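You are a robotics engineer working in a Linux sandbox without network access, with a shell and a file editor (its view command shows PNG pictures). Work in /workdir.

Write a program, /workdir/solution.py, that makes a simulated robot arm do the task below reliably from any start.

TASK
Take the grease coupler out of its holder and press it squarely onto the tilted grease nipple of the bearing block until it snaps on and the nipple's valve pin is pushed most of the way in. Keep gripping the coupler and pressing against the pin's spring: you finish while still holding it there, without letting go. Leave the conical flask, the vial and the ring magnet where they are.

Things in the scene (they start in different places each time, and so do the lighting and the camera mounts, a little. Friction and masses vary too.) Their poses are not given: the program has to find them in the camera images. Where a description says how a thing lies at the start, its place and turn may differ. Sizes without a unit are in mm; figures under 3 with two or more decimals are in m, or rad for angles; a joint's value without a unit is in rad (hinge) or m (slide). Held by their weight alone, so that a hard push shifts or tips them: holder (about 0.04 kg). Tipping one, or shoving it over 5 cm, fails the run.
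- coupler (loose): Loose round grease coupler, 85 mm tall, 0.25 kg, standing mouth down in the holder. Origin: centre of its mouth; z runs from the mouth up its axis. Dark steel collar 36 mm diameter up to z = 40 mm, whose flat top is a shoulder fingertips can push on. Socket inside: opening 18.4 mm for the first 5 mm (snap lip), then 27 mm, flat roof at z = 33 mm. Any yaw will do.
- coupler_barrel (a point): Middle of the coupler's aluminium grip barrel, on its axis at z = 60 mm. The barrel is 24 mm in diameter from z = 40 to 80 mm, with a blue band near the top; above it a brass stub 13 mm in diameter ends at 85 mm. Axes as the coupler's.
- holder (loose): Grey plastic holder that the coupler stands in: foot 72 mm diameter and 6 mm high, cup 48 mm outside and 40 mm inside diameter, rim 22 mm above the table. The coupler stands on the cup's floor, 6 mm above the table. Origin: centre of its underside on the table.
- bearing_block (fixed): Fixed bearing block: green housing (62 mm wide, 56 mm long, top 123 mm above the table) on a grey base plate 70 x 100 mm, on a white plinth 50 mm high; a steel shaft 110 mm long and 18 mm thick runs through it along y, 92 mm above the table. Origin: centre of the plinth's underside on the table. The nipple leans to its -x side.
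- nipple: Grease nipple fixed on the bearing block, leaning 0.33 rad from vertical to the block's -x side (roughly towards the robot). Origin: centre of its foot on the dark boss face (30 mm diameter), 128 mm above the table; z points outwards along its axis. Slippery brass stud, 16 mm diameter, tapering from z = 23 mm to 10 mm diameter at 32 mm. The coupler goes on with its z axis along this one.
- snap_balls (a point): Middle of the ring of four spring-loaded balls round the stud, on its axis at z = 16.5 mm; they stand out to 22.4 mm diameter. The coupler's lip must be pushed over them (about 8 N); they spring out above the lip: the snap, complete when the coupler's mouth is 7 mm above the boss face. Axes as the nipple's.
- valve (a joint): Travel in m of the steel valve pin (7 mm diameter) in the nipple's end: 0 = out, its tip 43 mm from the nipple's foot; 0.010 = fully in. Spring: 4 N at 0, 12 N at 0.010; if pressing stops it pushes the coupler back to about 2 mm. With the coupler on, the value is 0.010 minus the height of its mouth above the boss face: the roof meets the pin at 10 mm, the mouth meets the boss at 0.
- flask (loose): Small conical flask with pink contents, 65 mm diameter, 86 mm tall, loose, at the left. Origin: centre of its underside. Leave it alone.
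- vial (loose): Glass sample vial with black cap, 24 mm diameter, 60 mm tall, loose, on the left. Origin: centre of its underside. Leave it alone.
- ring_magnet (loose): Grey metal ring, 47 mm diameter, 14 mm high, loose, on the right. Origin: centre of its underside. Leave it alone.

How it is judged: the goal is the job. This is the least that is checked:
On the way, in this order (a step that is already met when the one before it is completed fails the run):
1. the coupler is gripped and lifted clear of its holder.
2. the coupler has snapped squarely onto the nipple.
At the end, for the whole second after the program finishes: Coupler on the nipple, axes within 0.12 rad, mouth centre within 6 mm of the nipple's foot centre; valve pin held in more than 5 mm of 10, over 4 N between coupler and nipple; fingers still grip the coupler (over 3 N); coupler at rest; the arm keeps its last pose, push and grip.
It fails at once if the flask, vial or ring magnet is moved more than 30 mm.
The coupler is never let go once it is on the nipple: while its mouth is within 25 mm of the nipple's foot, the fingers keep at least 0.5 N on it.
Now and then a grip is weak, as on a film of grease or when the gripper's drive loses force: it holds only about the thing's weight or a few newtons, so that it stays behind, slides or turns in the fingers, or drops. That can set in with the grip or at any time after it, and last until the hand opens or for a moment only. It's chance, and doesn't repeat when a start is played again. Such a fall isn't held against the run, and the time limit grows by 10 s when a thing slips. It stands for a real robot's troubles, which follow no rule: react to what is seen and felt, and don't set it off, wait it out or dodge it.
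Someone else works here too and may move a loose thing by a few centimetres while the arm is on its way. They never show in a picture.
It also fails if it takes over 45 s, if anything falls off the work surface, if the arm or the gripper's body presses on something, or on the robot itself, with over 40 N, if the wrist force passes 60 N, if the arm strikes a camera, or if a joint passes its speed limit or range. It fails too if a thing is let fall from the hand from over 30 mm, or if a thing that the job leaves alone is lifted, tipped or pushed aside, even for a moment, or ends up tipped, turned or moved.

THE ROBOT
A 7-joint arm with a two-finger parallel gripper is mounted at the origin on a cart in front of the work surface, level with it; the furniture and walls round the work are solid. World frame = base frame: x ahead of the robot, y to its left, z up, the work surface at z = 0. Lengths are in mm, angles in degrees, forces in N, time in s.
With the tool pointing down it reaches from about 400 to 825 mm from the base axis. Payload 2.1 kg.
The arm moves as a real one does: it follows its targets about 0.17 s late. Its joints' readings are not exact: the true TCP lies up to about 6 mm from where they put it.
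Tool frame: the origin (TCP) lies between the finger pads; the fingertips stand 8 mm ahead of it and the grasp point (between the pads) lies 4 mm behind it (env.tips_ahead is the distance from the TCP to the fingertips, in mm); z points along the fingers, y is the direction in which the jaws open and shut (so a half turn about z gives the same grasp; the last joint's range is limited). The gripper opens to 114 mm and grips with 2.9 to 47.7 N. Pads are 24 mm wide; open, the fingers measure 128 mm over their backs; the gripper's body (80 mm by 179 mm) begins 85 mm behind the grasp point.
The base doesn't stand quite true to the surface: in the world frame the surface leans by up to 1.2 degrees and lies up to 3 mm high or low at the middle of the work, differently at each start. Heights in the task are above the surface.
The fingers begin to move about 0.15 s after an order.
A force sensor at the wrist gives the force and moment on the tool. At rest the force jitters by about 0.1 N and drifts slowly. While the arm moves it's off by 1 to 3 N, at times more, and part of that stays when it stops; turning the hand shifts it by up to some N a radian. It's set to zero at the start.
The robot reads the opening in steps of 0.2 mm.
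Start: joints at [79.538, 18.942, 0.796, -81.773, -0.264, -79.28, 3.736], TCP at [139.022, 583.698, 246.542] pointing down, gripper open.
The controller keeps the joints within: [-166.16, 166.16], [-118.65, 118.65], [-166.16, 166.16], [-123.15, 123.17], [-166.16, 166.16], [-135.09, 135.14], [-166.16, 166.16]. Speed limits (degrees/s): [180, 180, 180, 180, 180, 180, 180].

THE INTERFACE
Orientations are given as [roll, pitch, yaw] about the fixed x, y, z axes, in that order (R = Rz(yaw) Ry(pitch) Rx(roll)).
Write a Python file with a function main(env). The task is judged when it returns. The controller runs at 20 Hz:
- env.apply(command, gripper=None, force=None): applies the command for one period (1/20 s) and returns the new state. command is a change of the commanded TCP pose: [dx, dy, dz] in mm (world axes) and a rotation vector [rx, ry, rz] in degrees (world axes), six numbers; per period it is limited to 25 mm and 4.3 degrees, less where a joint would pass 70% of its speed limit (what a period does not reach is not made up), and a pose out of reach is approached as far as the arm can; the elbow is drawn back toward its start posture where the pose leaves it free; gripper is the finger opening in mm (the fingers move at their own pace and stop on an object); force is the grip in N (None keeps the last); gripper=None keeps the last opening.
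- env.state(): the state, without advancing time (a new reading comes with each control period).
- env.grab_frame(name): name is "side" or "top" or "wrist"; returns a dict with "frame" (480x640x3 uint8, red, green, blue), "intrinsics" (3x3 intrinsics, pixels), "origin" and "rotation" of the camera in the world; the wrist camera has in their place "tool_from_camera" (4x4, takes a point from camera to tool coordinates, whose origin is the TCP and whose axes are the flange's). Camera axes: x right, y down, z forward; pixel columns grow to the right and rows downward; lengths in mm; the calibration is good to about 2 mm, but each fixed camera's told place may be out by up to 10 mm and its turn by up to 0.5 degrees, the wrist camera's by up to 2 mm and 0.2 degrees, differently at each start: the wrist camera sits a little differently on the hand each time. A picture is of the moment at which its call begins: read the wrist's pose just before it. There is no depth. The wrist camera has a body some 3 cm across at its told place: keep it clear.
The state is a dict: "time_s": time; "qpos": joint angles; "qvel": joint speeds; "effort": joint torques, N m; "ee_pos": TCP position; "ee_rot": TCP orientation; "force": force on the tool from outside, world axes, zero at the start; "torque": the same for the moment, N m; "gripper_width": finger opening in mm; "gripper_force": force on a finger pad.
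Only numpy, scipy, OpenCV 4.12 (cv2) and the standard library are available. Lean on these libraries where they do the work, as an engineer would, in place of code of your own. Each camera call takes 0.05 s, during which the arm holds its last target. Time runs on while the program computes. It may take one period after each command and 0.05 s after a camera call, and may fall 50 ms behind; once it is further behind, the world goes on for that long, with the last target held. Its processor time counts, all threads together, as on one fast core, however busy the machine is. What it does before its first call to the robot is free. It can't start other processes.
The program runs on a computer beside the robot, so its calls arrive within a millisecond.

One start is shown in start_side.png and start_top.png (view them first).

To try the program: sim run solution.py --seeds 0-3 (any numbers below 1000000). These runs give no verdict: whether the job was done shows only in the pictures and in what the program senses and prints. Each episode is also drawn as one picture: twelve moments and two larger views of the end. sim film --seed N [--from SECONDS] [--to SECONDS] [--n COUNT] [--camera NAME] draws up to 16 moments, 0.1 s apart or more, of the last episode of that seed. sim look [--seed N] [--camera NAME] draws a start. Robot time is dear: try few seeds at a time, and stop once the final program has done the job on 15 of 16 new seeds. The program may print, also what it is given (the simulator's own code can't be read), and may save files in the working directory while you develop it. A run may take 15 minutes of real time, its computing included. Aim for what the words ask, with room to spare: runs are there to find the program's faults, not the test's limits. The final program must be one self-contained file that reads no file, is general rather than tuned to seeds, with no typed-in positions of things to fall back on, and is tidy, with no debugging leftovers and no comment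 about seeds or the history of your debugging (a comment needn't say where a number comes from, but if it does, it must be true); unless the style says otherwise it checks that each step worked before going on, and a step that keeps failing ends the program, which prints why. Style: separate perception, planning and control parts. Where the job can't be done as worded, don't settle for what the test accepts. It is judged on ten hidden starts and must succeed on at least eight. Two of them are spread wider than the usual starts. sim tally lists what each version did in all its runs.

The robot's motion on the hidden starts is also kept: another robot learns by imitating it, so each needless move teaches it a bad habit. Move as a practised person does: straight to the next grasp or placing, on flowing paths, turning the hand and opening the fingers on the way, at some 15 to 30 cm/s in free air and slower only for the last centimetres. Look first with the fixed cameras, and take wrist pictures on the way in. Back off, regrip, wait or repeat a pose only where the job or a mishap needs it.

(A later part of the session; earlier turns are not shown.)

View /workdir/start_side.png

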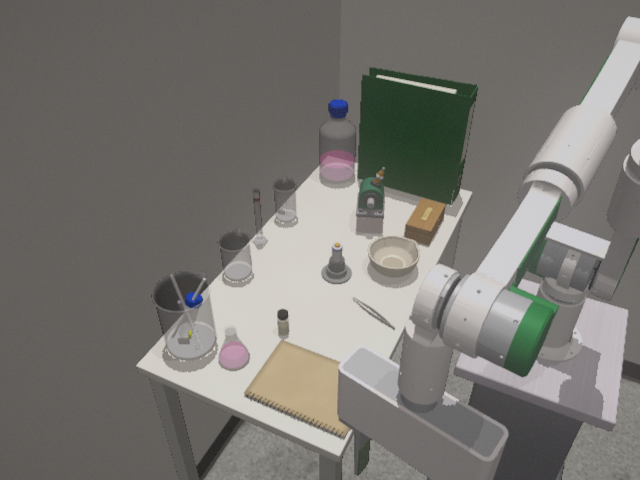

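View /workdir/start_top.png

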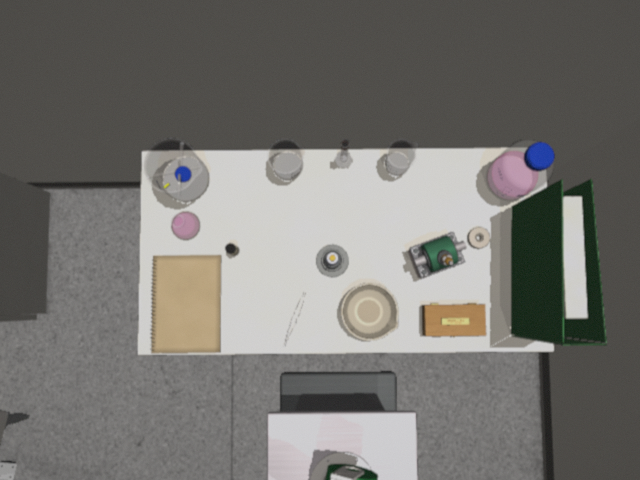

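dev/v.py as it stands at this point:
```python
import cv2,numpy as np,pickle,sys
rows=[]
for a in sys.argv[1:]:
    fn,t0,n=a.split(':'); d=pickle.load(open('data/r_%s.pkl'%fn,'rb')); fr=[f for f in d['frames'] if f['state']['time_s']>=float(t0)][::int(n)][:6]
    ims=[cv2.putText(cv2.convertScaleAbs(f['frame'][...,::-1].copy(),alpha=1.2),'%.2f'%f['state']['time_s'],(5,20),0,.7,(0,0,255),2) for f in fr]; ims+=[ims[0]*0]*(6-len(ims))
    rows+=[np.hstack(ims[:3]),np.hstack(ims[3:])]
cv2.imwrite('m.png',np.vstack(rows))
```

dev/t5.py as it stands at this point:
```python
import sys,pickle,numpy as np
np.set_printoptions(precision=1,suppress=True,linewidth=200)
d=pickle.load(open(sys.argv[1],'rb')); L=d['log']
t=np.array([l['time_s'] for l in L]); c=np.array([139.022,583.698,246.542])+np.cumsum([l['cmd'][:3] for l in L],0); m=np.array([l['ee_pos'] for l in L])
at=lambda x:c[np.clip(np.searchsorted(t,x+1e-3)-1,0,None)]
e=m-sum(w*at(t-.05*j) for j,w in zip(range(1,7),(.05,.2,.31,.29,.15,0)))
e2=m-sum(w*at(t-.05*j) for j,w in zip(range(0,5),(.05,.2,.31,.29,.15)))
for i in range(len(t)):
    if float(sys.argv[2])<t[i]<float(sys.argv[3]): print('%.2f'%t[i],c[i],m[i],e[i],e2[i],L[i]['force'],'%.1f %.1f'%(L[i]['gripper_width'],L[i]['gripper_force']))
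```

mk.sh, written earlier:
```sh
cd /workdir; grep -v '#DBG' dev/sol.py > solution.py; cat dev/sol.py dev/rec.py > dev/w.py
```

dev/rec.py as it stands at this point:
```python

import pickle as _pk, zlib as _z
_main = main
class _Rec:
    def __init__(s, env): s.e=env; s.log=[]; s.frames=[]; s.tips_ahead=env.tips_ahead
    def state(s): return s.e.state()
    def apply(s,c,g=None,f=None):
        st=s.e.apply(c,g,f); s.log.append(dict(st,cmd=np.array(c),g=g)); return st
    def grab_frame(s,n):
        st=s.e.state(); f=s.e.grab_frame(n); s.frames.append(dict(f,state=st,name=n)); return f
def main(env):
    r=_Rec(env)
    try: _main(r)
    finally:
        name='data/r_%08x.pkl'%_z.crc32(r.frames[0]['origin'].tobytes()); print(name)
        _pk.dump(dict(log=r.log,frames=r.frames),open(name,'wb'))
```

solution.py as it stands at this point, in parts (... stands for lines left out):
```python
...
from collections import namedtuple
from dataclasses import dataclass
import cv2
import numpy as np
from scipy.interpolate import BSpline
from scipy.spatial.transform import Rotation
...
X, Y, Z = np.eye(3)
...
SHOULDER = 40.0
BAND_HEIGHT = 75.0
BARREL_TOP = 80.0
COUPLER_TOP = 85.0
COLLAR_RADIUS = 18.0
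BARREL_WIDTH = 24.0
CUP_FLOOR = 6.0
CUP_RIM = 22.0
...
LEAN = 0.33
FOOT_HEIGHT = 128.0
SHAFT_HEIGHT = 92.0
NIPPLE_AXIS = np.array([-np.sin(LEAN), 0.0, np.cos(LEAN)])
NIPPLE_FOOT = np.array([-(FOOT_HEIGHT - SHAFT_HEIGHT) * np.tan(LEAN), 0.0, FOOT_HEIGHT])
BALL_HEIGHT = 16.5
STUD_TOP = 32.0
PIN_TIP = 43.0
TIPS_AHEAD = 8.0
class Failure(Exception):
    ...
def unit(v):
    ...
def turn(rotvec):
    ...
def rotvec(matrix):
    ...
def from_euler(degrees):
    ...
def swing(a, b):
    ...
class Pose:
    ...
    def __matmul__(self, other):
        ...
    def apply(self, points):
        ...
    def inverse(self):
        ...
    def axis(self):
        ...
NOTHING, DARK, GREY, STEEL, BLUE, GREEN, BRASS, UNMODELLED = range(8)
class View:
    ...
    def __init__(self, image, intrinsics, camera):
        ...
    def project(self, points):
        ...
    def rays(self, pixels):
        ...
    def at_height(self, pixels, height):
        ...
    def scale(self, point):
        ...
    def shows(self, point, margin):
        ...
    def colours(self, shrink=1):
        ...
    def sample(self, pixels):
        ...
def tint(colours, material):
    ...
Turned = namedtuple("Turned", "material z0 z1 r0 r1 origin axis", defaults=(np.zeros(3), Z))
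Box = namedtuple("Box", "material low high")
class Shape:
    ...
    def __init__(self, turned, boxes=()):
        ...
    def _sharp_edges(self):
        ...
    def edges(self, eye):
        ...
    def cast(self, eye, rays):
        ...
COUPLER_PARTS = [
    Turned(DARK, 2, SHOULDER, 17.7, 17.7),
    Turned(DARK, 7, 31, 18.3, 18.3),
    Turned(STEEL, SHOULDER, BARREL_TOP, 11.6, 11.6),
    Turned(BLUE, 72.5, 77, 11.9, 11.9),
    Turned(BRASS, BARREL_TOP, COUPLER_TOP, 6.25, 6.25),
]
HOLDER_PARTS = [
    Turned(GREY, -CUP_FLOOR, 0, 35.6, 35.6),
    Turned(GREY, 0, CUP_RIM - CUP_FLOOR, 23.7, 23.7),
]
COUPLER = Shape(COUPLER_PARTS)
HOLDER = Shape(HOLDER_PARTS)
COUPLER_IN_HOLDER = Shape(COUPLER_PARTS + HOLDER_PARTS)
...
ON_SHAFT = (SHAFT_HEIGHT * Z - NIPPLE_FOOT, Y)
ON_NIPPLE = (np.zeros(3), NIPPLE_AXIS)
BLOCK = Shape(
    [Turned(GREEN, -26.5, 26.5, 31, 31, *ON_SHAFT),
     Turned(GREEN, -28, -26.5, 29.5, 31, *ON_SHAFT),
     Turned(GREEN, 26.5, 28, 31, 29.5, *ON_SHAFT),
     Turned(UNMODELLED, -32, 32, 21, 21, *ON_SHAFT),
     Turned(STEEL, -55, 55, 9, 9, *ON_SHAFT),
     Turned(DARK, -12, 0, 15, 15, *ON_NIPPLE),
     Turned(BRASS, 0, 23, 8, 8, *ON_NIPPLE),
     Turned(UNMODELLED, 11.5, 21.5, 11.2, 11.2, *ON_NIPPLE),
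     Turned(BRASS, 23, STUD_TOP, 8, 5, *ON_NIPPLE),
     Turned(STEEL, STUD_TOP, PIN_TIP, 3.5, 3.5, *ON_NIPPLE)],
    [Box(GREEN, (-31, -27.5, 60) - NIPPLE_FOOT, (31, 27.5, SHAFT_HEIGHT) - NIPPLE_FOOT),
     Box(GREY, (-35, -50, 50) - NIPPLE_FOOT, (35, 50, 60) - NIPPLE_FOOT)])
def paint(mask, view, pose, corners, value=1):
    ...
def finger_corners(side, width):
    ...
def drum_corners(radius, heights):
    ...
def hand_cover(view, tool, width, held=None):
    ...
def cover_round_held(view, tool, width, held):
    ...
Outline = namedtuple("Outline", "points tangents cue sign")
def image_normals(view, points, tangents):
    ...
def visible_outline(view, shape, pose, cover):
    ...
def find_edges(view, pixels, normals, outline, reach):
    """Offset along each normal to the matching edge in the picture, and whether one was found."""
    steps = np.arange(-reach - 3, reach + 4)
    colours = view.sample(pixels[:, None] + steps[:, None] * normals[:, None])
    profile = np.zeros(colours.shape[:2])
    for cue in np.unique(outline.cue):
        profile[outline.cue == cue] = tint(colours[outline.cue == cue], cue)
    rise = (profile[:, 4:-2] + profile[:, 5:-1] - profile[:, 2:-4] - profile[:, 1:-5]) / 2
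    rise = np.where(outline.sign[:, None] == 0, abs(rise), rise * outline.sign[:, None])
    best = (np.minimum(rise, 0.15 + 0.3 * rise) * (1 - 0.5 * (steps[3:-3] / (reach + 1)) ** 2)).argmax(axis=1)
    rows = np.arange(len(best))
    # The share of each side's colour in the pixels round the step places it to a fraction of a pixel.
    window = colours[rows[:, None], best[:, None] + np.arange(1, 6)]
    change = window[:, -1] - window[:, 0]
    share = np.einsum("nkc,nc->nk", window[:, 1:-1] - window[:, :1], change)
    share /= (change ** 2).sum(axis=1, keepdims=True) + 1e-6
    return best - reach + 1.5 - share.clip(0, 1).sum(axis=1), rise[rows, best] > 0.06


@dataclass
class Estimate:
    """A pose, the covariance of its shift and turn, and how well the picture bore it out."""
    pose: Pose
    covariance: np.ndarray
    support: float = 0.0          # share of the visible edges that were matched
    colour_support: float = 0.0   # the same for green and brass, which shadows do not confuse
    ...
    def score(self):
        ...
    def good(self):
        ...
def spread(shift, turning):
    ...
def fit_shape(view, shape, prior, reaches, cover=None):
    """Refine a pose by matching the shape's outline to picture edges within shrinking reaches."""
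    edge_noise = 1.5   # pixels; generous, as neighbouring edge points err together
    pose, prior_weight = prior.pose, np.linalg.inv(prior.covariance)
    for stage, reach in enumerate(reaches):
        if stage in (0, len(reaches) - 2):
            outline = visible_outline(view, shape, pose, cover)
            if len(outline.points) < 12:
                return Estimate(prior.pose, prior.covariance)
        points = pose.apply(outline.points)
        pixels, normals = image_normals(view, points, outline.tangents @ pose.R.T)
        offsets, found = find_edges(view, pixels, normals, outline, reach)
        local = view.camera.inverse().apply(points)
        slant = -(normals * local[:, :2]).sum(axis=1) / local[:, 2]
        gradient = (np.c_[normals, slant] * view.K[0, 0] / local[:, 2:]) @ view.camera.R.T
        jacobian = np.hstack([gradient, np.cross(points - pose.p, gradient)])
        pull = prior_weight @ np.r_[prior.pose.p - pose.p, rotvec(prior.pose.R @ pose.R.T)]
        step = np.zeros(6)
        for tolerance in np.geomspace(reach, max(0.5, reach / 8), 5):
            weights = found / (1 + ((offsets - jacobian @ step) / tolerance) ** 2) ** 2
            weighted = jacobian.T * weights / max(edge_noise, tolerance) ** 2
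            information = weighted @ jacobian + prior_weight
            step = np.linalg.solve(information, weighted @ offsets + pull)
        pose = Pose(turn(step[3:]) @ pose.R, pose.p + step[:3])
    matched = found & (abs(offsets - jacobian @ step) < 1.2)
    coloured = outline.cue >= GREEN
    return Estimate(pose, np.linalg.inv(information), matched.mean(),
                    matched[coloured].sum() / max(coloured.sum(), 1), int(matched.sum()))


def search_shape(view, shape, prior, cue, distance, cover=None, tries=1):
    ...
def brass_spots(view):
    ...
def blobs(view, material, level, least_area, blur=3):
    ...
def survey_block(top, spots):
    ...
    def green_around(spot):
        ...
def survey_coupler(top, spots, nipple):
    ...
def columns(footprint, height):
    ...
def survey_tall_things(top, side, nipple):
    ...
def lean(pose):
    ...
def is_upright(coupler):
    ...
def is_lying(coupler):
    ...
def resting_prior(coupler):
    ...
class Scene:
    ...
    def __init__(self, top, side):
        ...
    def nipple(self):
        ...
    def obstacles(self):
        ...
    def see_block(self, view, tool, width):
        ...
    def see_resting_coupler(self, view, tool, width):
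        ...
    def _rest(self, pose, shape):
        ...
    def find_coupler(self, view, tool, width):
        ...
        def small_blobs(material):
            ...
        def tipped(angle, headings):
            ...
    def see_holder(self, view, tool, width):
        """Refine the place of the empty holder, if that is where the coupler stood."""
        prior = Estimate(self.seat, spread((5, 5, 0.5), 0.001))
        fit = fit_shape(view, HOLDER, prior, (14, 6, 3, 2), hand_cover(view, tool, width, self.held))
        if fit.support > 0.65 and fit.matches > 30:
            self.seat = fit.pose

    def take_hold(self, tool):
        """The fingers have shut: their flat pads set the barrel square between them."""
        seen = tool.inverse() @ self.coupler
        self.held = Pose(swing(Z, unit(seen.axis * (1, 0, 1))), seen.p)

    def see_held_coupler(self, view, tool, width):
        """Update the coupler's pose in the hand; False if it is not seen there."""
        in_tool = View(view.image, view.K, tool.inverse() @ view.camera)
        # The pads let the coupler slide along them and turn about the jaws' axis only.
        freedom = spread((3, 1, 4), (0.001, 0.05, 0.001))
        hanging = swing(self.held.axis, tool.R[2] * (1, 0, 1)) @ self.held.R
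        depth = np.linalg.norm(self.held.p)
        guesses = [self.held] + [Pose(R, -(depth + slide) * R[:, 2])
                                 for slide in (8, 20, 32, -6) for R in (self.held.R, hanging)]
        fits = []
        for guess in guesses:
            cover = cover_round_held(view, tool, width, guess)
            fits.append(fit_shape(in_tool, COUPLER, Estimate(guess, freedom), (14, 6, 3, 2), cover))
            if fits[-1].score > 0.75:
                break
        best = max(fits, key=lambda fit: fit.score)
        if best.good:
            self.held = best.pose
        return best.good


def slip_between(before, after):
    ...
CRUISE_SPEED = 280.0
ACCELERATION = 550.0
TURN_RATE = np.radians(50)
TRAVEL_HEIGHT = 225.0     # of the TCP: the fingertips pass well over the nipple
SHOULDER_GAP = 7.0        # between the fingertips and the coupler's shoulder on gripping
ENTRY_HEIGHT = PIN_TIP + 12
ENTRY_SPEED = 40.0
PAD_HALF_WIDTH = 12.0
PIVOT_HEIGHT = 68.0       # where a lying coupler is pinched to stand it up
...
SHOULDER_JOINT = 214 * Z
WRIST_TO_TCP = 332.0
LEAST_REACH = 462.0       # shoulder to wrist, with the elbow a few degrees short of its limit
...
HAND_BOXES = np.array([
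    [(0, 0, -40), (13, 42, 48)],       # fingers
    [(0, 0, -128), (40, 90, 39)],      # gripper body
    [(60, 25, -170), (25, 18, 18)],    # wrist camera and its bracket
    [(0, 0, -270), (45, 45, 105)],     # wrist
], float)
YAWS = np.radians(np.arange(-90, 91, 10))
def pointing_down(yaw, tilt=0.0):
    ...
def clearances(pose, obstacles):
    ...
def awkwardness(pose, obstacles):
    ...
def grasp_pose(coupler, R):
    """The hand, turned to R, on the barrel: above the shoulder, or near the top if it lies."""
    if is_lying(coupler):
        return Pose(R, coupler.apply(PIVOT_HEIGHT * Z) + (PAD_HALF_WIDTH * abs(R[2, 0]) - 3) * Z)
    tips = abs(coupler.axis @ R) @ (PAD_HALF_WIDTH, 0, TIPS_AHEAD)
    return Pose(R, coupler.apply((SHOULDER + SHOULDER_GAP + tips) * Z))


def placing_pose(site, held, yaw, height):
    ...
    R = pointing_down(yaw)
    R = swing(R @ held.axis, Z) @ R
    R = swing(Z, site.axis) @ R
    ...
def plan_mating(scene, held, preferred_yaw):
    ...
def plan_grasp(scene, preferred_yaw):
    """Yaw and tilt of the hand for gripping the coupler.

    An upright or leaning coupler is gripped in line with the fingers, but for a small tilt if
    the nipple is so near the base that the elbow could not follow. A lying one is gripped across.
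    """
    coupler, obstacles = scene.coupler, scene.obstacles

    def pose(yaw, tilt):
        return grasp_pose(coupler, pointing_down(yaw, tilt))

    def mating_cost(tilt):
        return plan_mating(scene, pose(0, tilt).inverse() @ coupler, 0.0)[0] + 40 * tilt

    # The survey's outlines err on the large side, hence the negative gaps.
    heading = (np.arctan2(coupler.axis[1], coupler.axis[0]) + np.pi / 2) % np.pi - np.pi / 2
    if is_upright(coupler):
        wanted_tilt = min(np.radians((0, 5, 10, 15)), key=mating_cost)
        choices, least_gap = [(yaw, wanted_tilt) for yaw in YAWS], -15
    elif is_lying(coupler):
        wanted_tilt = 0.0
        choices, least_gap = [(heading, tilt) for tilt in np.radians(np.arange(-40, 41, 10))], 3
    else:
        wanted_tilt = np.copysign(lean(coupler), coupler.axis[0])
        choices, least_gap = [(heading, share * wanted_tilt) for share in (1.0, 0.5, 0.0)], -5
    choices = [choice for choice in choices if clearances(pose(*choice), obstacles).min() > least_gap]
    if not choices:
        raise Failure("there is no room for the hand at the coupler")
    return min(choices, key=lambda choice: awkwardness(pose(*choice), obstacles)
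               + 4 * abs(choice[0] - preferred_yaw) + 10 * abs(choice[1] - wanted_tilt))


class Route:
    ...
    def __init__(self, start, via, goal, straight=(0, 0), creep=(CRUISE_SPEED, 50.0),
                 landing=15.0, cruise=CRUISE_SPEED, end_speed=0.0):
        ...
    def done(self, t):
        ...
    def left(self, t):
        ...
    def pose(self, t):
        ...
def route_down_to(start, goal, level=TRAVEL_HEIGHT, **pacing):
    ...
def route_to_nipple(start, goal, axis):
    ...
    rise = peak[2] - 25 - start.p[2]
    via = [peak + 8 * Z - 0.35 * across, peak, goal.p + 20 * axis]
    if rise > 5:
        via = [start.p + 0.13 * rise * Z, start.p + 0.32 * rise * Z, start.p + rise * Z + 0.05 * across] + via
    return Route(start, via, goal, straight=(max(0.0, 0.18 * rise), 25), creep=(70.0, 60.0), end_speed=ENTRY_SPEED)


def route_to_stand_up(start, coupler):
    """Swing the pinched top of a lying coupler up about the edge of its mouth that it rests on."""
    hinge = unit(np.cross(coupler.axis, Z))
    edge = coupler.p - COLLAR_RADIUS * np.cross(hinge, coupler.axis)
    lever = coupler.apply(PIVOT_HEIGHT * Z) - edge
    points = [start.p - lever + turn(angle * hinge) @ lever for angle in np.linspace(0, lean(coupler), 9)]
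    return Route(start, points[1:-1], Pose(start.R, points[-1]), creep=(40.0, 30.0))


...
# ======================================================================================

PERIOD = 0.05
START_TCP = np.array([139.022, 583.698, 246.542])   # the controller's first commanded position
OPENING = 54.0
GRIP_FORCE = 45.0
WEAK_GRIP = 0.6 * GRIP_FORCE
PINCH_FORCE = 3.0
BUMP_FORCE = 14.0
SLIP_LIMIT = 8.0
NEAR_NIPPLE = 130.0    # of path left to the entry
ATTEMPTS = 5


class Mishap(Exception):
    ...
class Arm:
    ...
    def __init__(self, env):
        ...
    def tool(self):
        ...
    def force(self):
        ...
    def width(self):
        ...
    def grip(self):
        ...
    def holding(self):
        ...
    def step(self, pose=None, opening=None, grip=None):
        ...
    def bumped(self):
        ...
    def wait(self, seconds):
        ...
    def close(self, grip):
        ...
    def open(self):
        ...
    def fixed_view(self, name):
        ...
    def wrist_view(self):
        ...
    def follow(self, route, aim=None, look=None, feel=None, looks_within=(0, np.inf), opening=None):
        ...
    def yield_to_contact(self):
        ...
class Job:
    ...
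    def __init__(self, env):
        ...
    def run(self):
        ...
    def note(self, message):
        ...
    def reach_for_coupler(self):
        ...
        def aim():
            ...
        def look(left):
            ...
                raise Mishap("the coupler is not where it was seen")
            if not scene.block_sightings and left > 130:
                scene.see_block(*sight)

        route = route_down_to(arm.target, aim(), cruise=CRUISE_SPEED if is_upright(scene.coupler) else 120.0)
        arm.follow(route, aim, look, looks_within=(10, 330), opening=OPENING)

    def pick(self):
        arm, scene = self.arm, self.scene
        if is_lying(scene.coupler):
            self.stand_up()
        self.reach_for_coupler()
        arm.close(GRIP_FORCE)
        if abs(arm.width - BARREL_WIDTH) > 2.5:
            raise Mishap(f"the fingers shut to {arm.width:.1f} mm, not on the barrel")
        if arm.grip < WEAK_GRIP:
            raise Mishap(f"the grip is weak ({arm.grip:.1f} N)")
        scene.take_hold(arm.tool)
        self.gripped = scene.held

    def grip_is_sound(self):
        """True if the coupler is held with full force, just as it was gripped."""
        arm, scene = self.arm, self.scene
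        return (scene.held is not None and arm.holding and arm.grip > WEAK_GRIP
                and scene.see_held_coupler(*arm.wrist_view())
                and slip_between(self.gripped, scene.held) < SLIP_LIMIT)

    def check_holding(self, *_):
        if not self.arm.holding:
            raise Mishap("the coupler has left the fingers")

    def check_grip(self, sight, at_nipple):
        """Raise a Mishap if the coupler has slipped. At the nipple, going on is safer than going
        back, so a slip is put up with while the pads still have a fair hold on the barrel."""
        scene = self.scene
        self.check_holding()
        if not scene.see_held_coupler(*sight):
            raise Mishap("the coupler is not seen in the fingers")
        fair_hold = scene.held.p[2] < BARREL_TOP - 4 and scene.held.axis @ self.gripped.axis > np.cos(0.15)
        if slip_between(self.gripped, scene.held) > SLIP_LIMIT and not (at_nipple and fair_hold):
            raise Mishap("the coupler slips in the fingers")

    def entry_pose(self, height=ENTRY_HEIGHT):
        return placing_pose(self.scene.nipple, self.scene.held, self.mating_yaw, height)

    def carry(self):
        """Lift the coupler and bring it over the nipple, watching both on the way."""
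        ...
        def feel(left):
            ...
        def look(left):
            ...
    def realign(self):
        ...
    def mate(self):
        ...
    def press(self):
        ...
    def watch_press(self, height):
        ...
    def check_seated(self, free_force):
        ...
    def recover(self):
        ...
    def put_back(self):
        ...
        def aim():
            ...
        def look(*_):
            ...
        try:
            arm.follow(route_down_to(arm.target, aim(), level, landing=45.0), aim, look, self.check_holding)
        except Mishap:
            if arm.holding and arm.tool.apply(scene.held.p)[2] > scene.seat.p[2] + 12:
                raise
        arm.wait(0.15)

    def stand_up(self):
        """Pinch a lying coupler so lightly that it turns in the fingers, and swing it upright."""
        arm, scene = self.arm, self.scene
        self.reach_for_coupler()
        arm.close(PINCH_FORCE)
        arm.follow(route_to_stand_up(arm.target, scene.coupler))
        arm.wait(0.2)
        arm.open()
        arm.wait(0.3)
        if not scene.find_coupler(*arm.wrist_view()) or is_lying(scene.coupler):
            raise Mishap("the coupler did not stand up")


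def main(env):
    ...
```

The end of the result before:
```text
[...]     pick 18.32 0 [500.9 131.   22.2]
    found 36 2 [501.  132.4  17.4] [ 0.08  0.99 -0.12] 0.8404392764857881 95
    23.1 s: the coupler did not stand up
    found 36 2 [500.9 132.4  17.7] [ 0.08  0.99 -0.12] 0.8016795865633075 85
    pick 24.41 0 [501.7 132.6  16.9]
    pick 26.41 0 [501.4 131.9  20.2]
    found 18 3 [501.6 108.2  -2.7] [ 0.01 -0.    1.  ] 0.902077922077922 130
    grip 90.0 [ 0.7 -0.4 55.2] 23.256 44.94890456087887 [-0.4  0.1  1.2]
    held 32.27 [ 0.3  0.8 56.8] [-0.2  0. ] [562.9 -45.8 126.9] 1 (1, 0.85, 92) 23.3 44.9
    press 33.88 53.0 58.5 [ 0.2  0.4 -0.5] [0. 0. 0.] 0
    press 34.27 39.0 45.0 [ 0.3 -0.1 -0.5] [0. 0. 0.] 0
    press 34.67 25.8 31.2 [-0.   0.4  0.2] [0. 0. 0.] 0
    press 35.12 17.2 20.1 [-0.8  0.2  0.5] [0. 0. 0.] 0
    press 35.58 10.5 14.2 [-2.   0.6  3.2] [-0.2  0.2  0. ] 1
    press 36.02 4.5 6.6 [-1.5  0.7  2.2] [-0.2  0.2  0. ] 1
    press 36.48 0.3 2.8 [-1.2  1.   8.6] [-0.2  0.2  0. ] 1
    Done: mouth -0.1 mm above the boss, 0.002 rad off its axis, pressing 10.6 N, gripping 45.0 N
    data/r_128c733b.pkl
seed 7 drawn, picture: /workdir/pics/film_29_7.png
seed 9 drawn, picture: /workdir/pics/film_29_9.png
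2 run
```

```bash
cd /workdir; python3 dev/v.py 14734b8a:6.6:2; sim film --seed 9 --from 9 --to 12.5 --n 12 --camera wrist
```

View /workdir/m.png

View /workdir/pics/film_29_9.png

```text
picture: /workdir/pics/part_1_9.png
```

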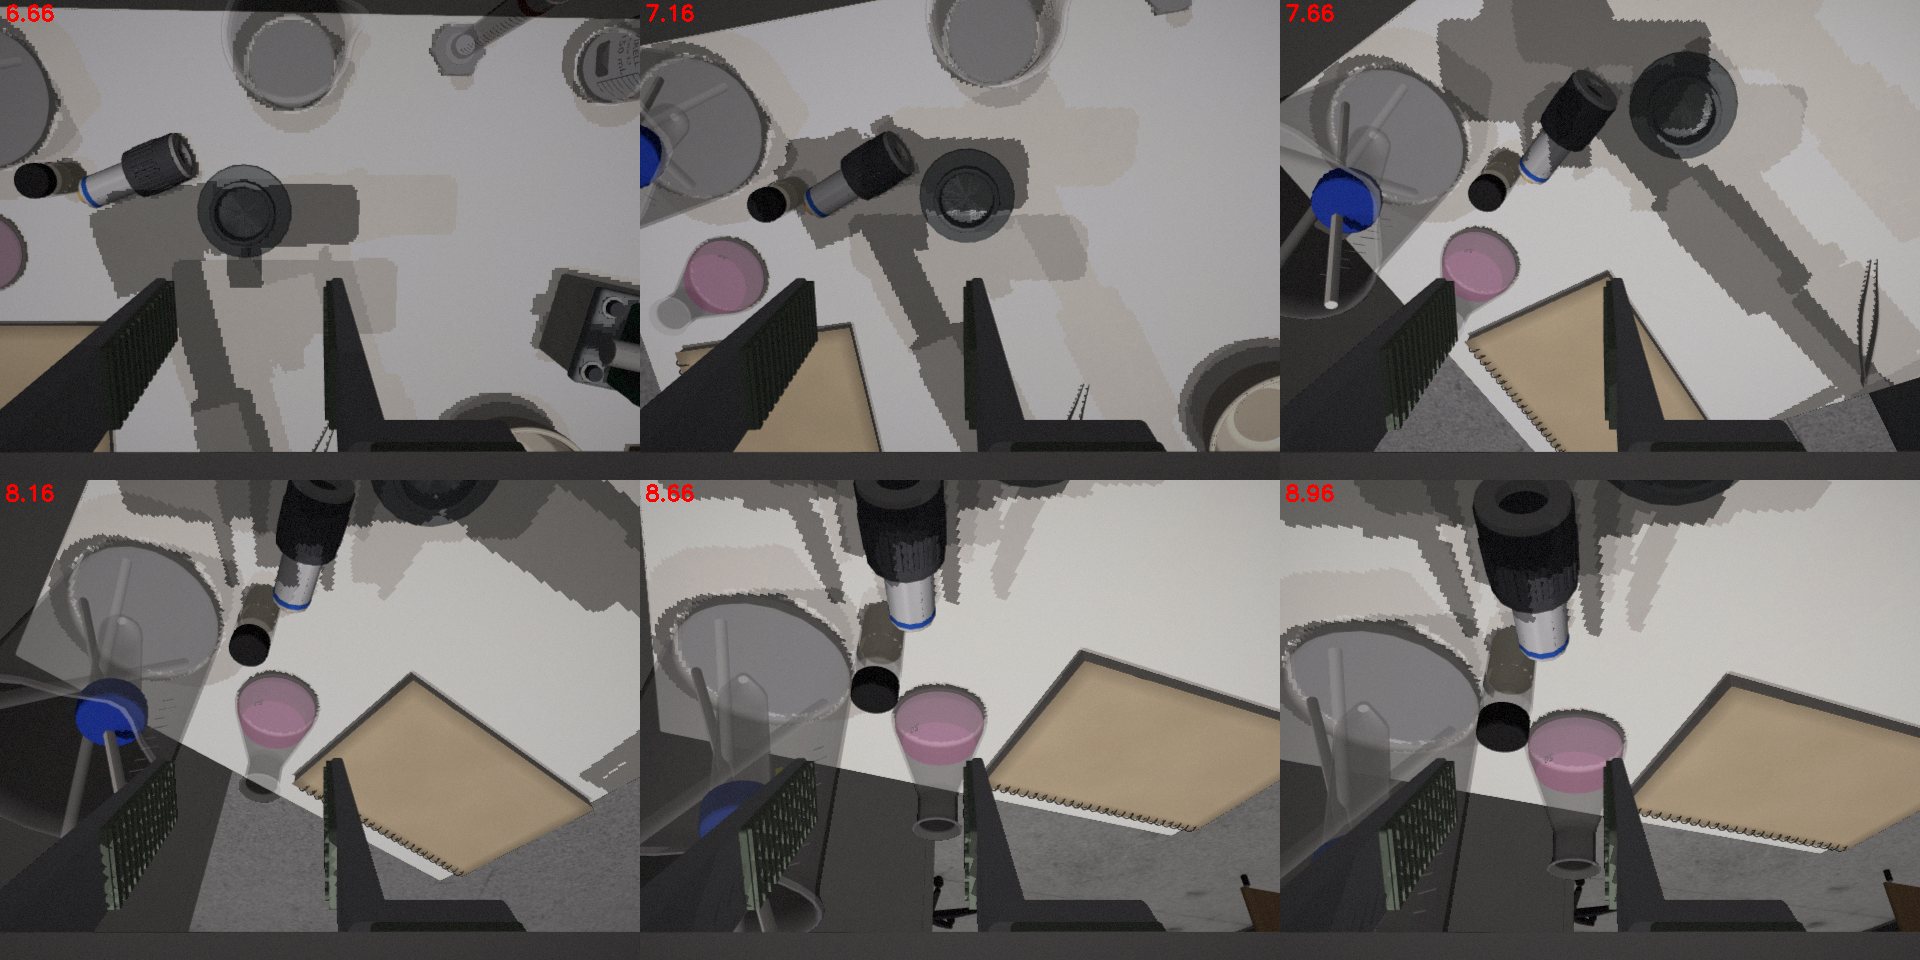

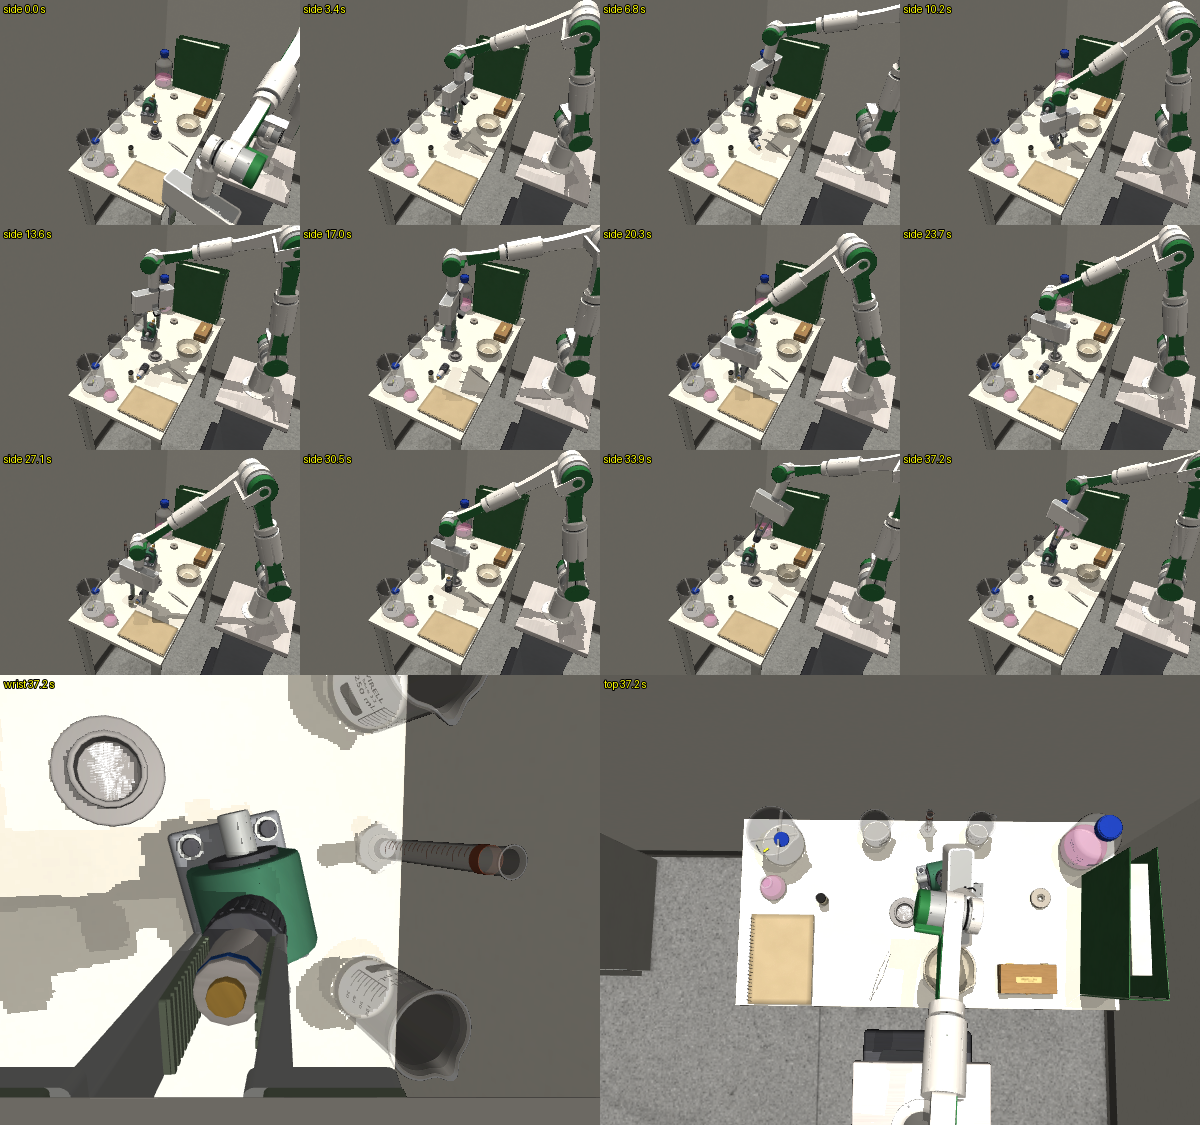

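View /workdir/pics/part_1_9.png

```bash
cd /workdir; rm data/r_128c733b.pkl; sim film --seed 9 --from 19.6 --to 23 --n 12 --camera wrist; python3 dev/t5.py data/r_1470c50d.pkl 10.3 13.8 | sed -E 's/^([0-9.]+) (\[[^]]*\]) (\[[^]]*\]) \[[^]]*\] \[[^]]*\]/\1 \3/' | awk 'NR%2'
```

View /workdir/pics/part_2_9.png

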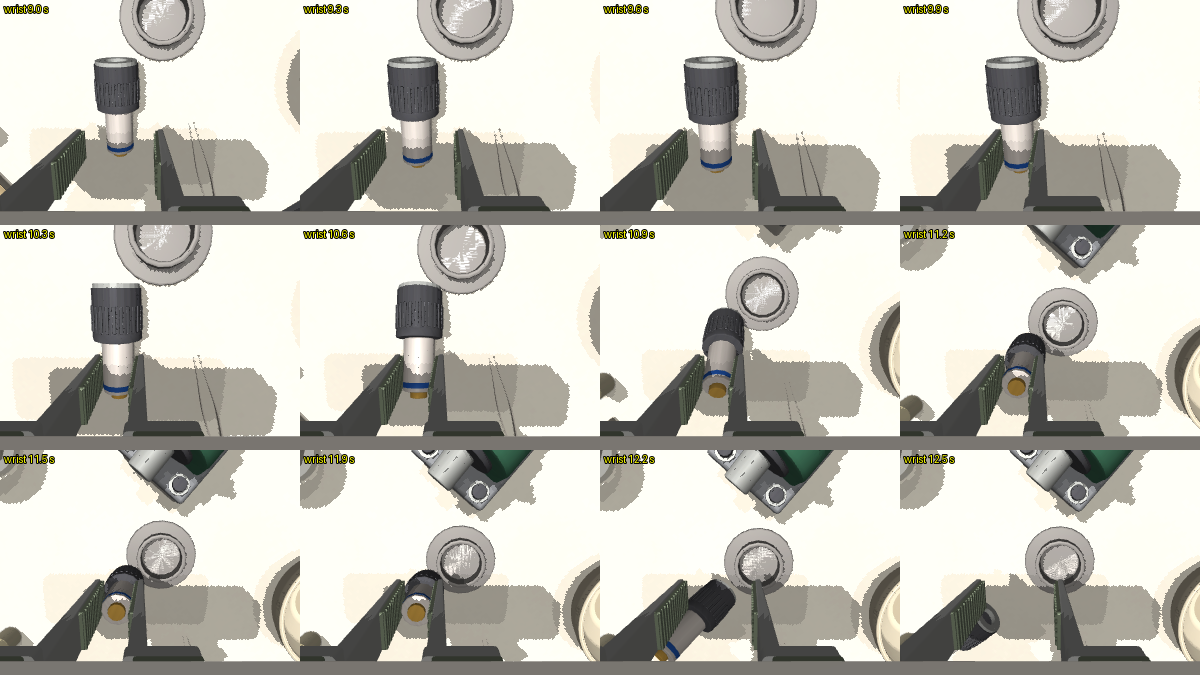

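```text
picture: /workdir/pics/part_2_9.png
10.31 [621.9  52.2   8.7] [3.9 2.8 0.2] 51.0 0.0
10.41 [622.   52.4   8.1] [4.3 3.  1.4] 39.4 0.6
10.51 [622.6  52.6   8. ] [3.8 2.8 6.5] 26.1 3.8
10.61 [622.8  52.7   8. ] [4.  3.5 6.7] 24.1 5.3
10.71 [622.8  52.7   8. ] [4.4 3.4 5.3] 24.1 4.9
10.81 [622.7  52.7   8.2] [ 4.6  3.2 -0.1] 24.1 3.2
10.91 [621.7  52.6  10.2] [ 5.1  3.5 -0.5] 23.9 3.0
11.01 [619.9  52.9  14.1] [ 3.9  3.3 -2.9] 23.9 3.0
11.11 [618.8  53.1  18.5] [ 4.1  2.9 -2.3] 23.9 3.0
11.21 [617.2  53.5  24.3] [ 5.1  3.  -3.4] 23.9 3.0
11.31 [614.2  53.9  33.1] [ 5.3  3.8 -1.7] 23.9 3.0
11.41 [607.1  54.8  44.7] [ 5.6  2.6 -0.8] 23.9 3.0
11.51 [597.1  59.5  55.6] [ 3.8  3.1 -2.4] 23.9 3.0
11.61 [586.2  66.   62.9] [ 4.6  2.1 -2.4] 23.9 3.0
11.71 [576.6  70.2  66.9] [ 3.9  2.5 -2.3] 23.9 3.0
11.81 [571.   71.8  68.6] [ 3.9  3.9 -1.4] 23.9 3.0
11.91 [568.2  72.2  69.2] [ 4.7  3.  -1.9] 23.9 3.0
12.01 [565.2  73.   69.7] [ 4.5  3.2 -2. ] 23.9 3.0
12.11 [562.3  74.   70.1] [ 4.8  3.  -0.9] 23.9 3.0
12.21 [559.3  75.1  70.3] [ 4.4  3.4 -0.1] 23.9 3.0
12.31 [556.8  76.   70.4] [3.9 3.2 0.4] 23.9 3.0
12.41 [555.6  76.5  70.4] [ 4.5  3.2 -0. ] 23.9 3.0
12.51 [555.3  76.8  70.4] [ 4.7  2.2 -0.2] 23.3 45.0
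12.61 [555.1  77.   70.4] [ 4.7  2.3 -0.2] 23.3 45.0
12.71 [554.4  77.6  70.3] [4.5 2.9 0. ] 31.4 0.0
12.81 [553.9  78.1  70.2] [ 4.4  3.1 -0.1] 44.5 0.0
12.91 [554.1  77.6  70.2] [ 4.6  2.7 -0.1] 52.6 0.0
13.01 [554.4  77.3  70.2] [4.4 2.8 0.3] 53.9 0.0
13.11 [554.6  77.1  70.2] [4.2 2.7 0.3] 54.1 0.0
13.32 [554.7  76.8  70.2] [ 4.3  2.6 -0.1] 54.1 0.0
13.43 [554.8  76.8  71. ] [ 4.5  2.6 -0.3] 54.1 0.0
13.57 [552.3  76.3  76.9] [ 4.3  2.8 -1.2] 54.1 0.0
13.68 [551.7  76.2  87.1] [ 5.3  2.7 -1.3] 54.1 0.0
```

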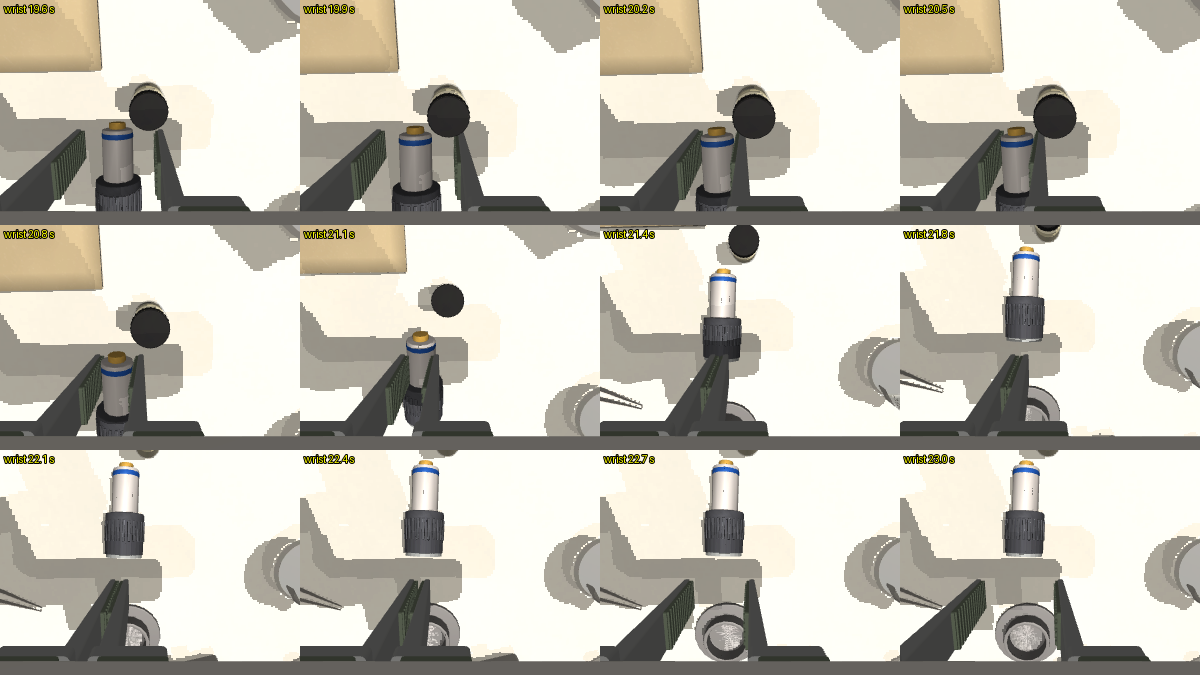

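```bash
cd /workdir; python3 - <<'E'
s=open('dev/sol.py').read()
def rep(a,b):
    global s
    assert s.count(a)==1,(a,s.count(a)); s=s.replace(a,b)
def span(a,b,new):
    global s
    i=s.index(a); j=s.index(b,i); s=s[:i]+new+s[j:]
rep("coloured = outline.cue >= GREEN","coloured = outline.cue >= (GREEN if (outline.cue >= GREEN).sum() > 14 else BLUE)")
rep("the same for green and brass, which","the same for coloured parts, which")
rep("abs(R[2, 0]) - 3) * Z","abs(R[2, 0]) - 1.5) * Z")
rep("PINCH_FORCE = 3.0","PINCH_FORCE = 4.5      # holds the coupler's weight but lets it turn")
span("def route_to_stand_up","# ====",'''def route_to_stand_up(start, coupler, yaw):
    """Swing the pinched top of a lying coupler up about the lower edge of its mouth."""
    hinge = unit(np.cross(coupler.axis, Z))
    edge = coupler.p - COLLAR_RADIUS * np.cross(hinge, coupler.axis)
    lever = coupler.apply(PIVOT_HEIGHT * Z) - edge
    points = [start.p - lever + turn(angle * hinge) @ lever for angle in np.linspace(0, lean(coupler), 9)]
    return Route(start, points[1:-1], Pose(pointing_down(yaw), points[-1]), creep=(40.0, 40.0), cruise=90.0)


''')
rep('''        wanted_tilt = 0.0
        choices, least_gap = [(heading, tilt) for tilt in np.radians(np.arange(-40, 41, 10))], 3
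''','''        wanted_tilt = 0.0
        choices, least_gap = [(heading, tilt) for tilt in np.radians(np.arange(-30, 31, 10))], 3
        if clearances(route_to_stand_up(pose(heading, 0.0), coupler, heading).goal, obstacles).min() < 0:
            choices = []
''')
span("    def take_hold(","    def see_held_coupler",'''    def take_hold(self, tool, coupler):
        """The fingers have shut on a coupler: their flat pads set its barrel square between them."""
        seen = tool.inverse() @ coupler
        self.held = Pose(swing(Z, unit(seen.axis * (1, 0, 1))), seen.p)

''')
span("    def pick(self):","    def grip_is_sound",'''    def pick(self):
        arm, scene = self.arm, self.scene
        self.reach_for_coupler()
        if is_lying(scene.coupler):
            self.stand_up()
        else:
            self.grip_barrel()
            scene.take_hold(arm.tool, scene.coupler)
        self.gripped = scene.held

    def grip_barrel(self):
        arm = self.arm
        arm.close(GRIP_FORCE)
        print('grip',np.degrees(self.grasp_yaw),(arm.tool.inverse() @ self.scene.coupler).p.round(1),arm.width,arm.grip,(arm.force-arm.usual_force).round(1)) #DBG
        if abs(arm.width - BARREL_WIDTH) > 2.5:
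            raise Mishap(f"the fingers shut to {arm.width:.1f} mm, not on the barrel")
        if arm.grip < WEAK_GRIP:
            raise Mishap(f"the grip is weak ({arm.grip:.1f} N)")

    def stand_up(self):
        """Pinch a lying coupler so lightly that it turns in the fingers, swing it up and grip it."""
        arm, scene = self.arm, self.scene
        arm.close(PINCH_FORCE)
        arm.follow(route_to_stand_up(arm.target, scene.coupler, self.grasp_yaw), feel=self.check_holding)
        self.grip_barrel()
        sight = arm.wrist_view()
        for slope in (0.0, 0.25, 0.5):   # friction may have kept it from turning all the way
            R = swing(Z, unit(Z + slope * scene.coupler.axis))
            scene.take_hold(arm.tool, Pose(R, arm.tool.p - PIVOT_HEIGHT * R[:, 2]))
            if scene.see_held_coupler(*sight):
                return
        scene.held = None
        raise Mishap("the coupler did not stand up")

''')
i=s.rindex("    def stand_up(self):"); j=s.index("def main(env)")
s=s[:i].rstrip()+"\n\n\n"+s[j:]
open('dev/sol.py','w').write(s)
E
sed -i "s/_pk.dump(dict(log=r.log,frames=r.frames)/_pk.dump(dict(log=r.log,frames=r.frames[:70])/" dev/rec.py; sed -i 's/s.take_hold(\(.*\)\[-1\]);/s.take_hold(\1[-1],s.coupler);/' dev/t7.py; sh dev/mk.sh
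f(){ sim run dev/wi.py --seeds $1 | awk '!/    (press|held|pick|holder) /||NR%'$2'==0' | cut -c1-170; }
(cat dev/w.py; echo DROP_AT=13; cat dev/inj.py) > dev/wi.py; f 9 5;  (cat dev/w.py; echo DROP_AT=9; cat dev/inj.py) > dev/wi.py; f 12,16 5; (cat dev/w.py; echo DROP_AT=21; cat dev/inj.py) > dev/wi.py; f 13 5
```

```text
seed 9: ran (19.1 s, 0.05 s of it while the program computed)
  peaks (forces smoothed over 0.04 s; joint_speed as a share of its limit): {'wrist_N': 10.56, 'joint_speed': 0.23}
  printed:
    pick 2.35 0 [489.3  57.9   7.5]
    pick 3.6 0 [489.8  59.1   5. ]
    grip -10.0 [-0.1  1.1 54. ] 23.256 45.00342805246419 [ 0.2 -0.1  0. ]
    5.4 s: the grip has gone weak (0.0 N)
    found 36 1 [497.7 118.3  22.9] [-0.93  0.35 -0.11] 0.8878234965555762 108
    pick 7.2 0 [497.3 117.2  29.1]
    pick 8.45 0 [497.1 117.5  27.7]
    grip -20.611957006585445 [-20.8   0.4  48.8] 23.052 44.999574199318886 [ 0.1 -0.1  0.3]
    held 12.5 [ 5.4  1.8 72.7] [-8.8  0. ] [562.9 -45.8 126.9] 1 (1, 0.9, 84) 23.1 45.0
    held 13.75 [ 5.   1.5 75.2] [-9.2 -0. ] [562.6 -46.7 126.7] 4 (1, 0.9, 89) 23.1 45.0
    held 14.4 [ 4.9  1.5 75. ] [-9.1 -0. ] [563.2 -45.2 126.9] 7 (1, 0.89, 87) 23.1 45.0
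    press 14.65 43.0 49.1 [-0.1 -0.6  0.8] [0. 0. 0.] 0
    press 14.85 35.0 41.2 [ 0.5 -0.2  1. ] [0. 0. 0.] 0
    press 15.15 25.8 31.2 [0.5 0.1 0.4] [0. 0. 0.] 0
    press 15.45 19.9 22.7 [-0.4  0.3 -0.7] [0. 0. 0.] 0
    press 15.7 15.5 18.5 [-0.6  0.9  1.9] [0. 0. 0.] 0
    press 16.0 11.3 17.1 [-0.8  1.9 13.3] [0. 0. 0.] 0
    press 16.3 7.3 7.7 [-0.2  0.6 -2.5] [-0.  0.  0.] 1
    press 16.55 4.0 5.9 [-0.4  0.9  2. ] [-0.  0.  0.] 1
    press 16.85 1.4 4.0 [-0.5  1.1  7. ] [-0.  0.  0.] 1
    press 17.1 -0.5 1.5 [-0.4  1.5  9. ] [-0.  0.  0.] 1
    Done: mouth -0.8 mm above the boss, 0.001 rad off its axis, pressing 10.6 N, gripping 45.0 N
    data/r_128c733b.pkl
seed 9 drawn, picture: /workdir/pics/film_30_9.png
1 run
seed 12: ran (16.07 s, 0.07 s of it while the program computed)
  peaks (forces smoothed over 0.04 s; joint_speed as a share of its limit): {'wrist_N': 10.25, 'joint_speed': 0.48}
  printed:
    pick 2.75 0 [619.6  34.9  10.4]
    grip 0.0 [ 6.3  0.7 53.6] 23.256 44.989935710909776 [ 0.2 -0.1 -1.4]
    5.5 s: the grip has gone weak (0.0 N)
    found 36 1 [628.2  31.   15.5] [-0.45  0.17  0.88] 0.8680262541022035 128
    pick 7.83 0 [630.   29.8  18.1]
    grip -20.6458719779556 [ 1.   0.1 55.3] 23.256 44.98701757402159 [0.2 0.2 0.2]
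    held 9.72 [-0.6  0.  58.2] [-0.7  0. ] [ 461. -133.  128.] 0 (1, 0.91, 96) 23.3 45.0
    held 10.97 [-0.7 -0.1 58.8] [-0.8  0. ] [ 458.7 -144.7  129.2] 4 (1, 0.91, 94) 23.3 45.0
    press 11.38 49.0 53.9 [-0.6  0.6  0.5] [0. 0. 0.] 0
    press 11.62 39.0 45.5 [ 0.6 -0.1  0.2] [0. 0. 0.] 0
    press 11.88 31.0 36.5 [ 0.2  0.3 -0.7] [0. 0. 0.] 0
    press 12.12 22.9 28.1 [0.7 0.5 0. ] [0. 0. 0.] 0
    press 12.43 17.9 21.1 [-0.1 -0.1 -0.4] [0. 0. 0.] 0
    press 12.72 13.6 17.2 [-1.9  0.5 13. ] [0. 0. 0.] 0
    press 12.97 9.5 12.9 [-0.5  0.2  2.2] [-0.  0.  0.] 1
    press 13.28 5.6 7.4 [ 0.7  0.1 -2.2] [-0.  0.  0.] 1
    press 13.53 2.5 5.0 [-0.9  0.8  5.2] [-0.  0.  0.] 1
    press 13.82 0.4 2.7 [-0.9  0.5  7.9] [-0.  0.  0.] 1
    press 14.12 -1.4 0.4 [-0.7  1.   9.4] [-0.  0.  0.] 1
    Done: mouth -1.4 mm above the boss, 0.004 rad off its axis, pressing 10.6 N, gripping 45.0 N
    data/r_3dc71632.pkl
seed 16: ran (21.19 s, 0.09 s of it while the program computed)
  peaks (forces smoothed over 0.04 s; joint_speed as a share of its limit): {'wrist_N': 10.47, 'joint_speed': 0.27}
  printed:
    pick 2.15 0 [470.4 158.8  10.2]
    grip 0.0 [ 0.3  0.8 54.1] 23.256 45.002608315553516 [ 0.1 -0.3  0.7]
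    4.8 s: the grip has gone weak (0.0 N)
    found 18 1 [419.  203.1  16.9] [-0.87 -0.48 -0.08] 0.8367456896551724 89
    pick 7.25 0 [424.9 200.   31.8]
    pick 8.5 0 [425.7 200.7  29.9]
    grip 28.590288277712087 [-19.3  -0.   52.2] 22.644000000000002 45.00646971166134 [ 0.  -0.2  3. ]
    11.8 s: the coupler did not stand up
    found 36 3 [436.5 207.4   0.6] [0.   0.01 1.  ] 0.9337121212121212 140
    pick 12.59 0 [436.6 207.4   0.6]
    grip 29.999999999999996 [-0.2  0.4 55.2] 23.256 44.99203714134637 [ 0.3 -0.1  0.4]
    held 14.49 [-0.7 -0.2 56.3] [ 0.3 -0. ] [ 589.1 -225.1  128. ] 0 (1, 0.87, 89) 23.3 45.0
    held 15.74 [-0.8 -0.1 56.8] [ 0.2 -0. ] [ 589.4 -225.4  128.4] 1 (1, 0.84, 88) 23.3 45.0
    press 16.59 53.0 59.4 [-1.  -1.  -0.3] [0. 0. 0.] 0
    press 16.84 45.0 50.9 [-0.2 -0.7  0.7] [0. 0. 0.] 0
    held 17.09 [-0.8 -0.1 56.5] [ 0.3 -0. ] [ 590.3 -221.3  130.5] 5 (1, 0.89, 90) 23.3 45.0
    press 17.34 27.4 33.0 [0.4 0.2 0.2] [0. 0. 0.] 0
    press 17.64 20.8 23.6 [-0.1  0.5 -0.7] [0. 0. 0.] 0
    press 17.89 16.4 19.3 [-1.2  0.8  3.7] [0. 0. 0.] 0
    press 18.19 12.1 17.0 [-2.3  1.2 10. ] [-0.1  0.1  0. ] 0
    press 18.44 8.1 10.0 [ 0.   0.4 -0.9] [-0.2  0.1  0. ] 1
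    press 18.74 4.5 6.7 [-1.7  1.1  3.8] [-0.2  0.1  0. ] 1
    press 19.04 1.6 4.3 [-2.1  1.6  7.5] [-0.2  0.1  0. ] 1
    press 19.29 -0.3 1.9 [-1.9  1.4  9.4] [-0.3  0.1  0. ] 1
    Done: mouth -0.6 mm above the boss, 0.001 rad off its axis, pressing 11.2 N, gripping 45.0 N
    data/r_53c8c9f7.pkl
seed 12 drawn, picture: /workdir/pics/film_32_12.png
seed 16 drawn, picture: /workdir/pics/film_32_16.png
2 run
seed 13: ran (20.34 s, 0.14 s of it while the program computed)
  peaks (forces smoothed over 0.04 s; joint_speed as a share of its limit): {'wrist_N': 9.7, 'joint_speed': 0.3}
  printed:
    pick 2.44 0 [602.5 194.4   6.5]
    grip 59.99999999999999 [ 0.3  0.1 54.2] 23.256 44.97872837819159 [-0.7 -0.   3.5]
    held 5.54 [-0.7  1.1 57.1] [-0.5  0. ] [ 557.2 -206.   128. ] 0 (1, 0.98, 97) 23.3 45.0
    5.9 s: the grip has gone weak (0.0 N)
    found 18 1 [539.6  73.   16.8] [ 0.76 -0.64 -0.11] 0.8695652173913043 102
    pick 7.44 0 [539.3  72.2  13.8]
    pick 8.69 0 [537.5  71.9  21.4]
    pick 9.94 0 [536.4  73.   21.9]
    grip -39.90823264270966 [21.4 -0.2 48.7] 23.052 44.999844431877136 [-0.2 -0.2 -0. ]
    held 14.04 [-15.1   1.8  67.3] [13.7  0. ] [ 557.2 -206.   128. ] 0 (1, 0.93, 76) 23.1 45.0
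    held 15.29 [-15.6   1.8  66.6] [14.2  0. ] [ 545.1 -218.1  123.8] 2 (1, 0.9, 73) 23.1 45.0
    held 15.94 [-15.9   1.7  67.3] [14.3  0. ] [ 546.  -217.   124.7] 5 (1, 0.9, 73) 23.1 45.0
    press 16.19 43.0 49.1 [-0.4  0.  -0.3] [0. 0. 0.] 0
    press 16.39 35.0 41.3 [-0.1  0.5  0.3] [0. 0. 0.] 0
    press 16.69 25.8 31.2 [0.5 0.1 0.6] [0. 0. 0.] 0
    press 16.99 19.9 22.7 [0.3 0.  0.3] [0. 0. 0.] 0
    press 17.24 15.5 20.4 [-2.5  1.1 13.1] [-0.  0.  0.] 0
    press 17.54 11.3 13.8 [ 0.  -0.4  2.1] [-0.1  0.   0. ] 1
    press 17.84 7.4 8.7 [-0.5 -0.5  2. ] [-0.1  0.   0. ] 1
    press 18.09 3.6 7.1 [-0.7  0.3  7.4] [-0.1  0.   0. ] 1
    press 18.39 0.9 3.4 [-0.9  1.   9.8] [-0.1  0.   0. ] 1
    Done: mouth 1.3 mm above the boss, 0.004 rad off its axis, pressing 11.4 N, gripping 45.0 N
    data/r_1470c50d.pkl
seed 13 drawn, picture: /workdir/pics/film_33_13.png
1 run
```

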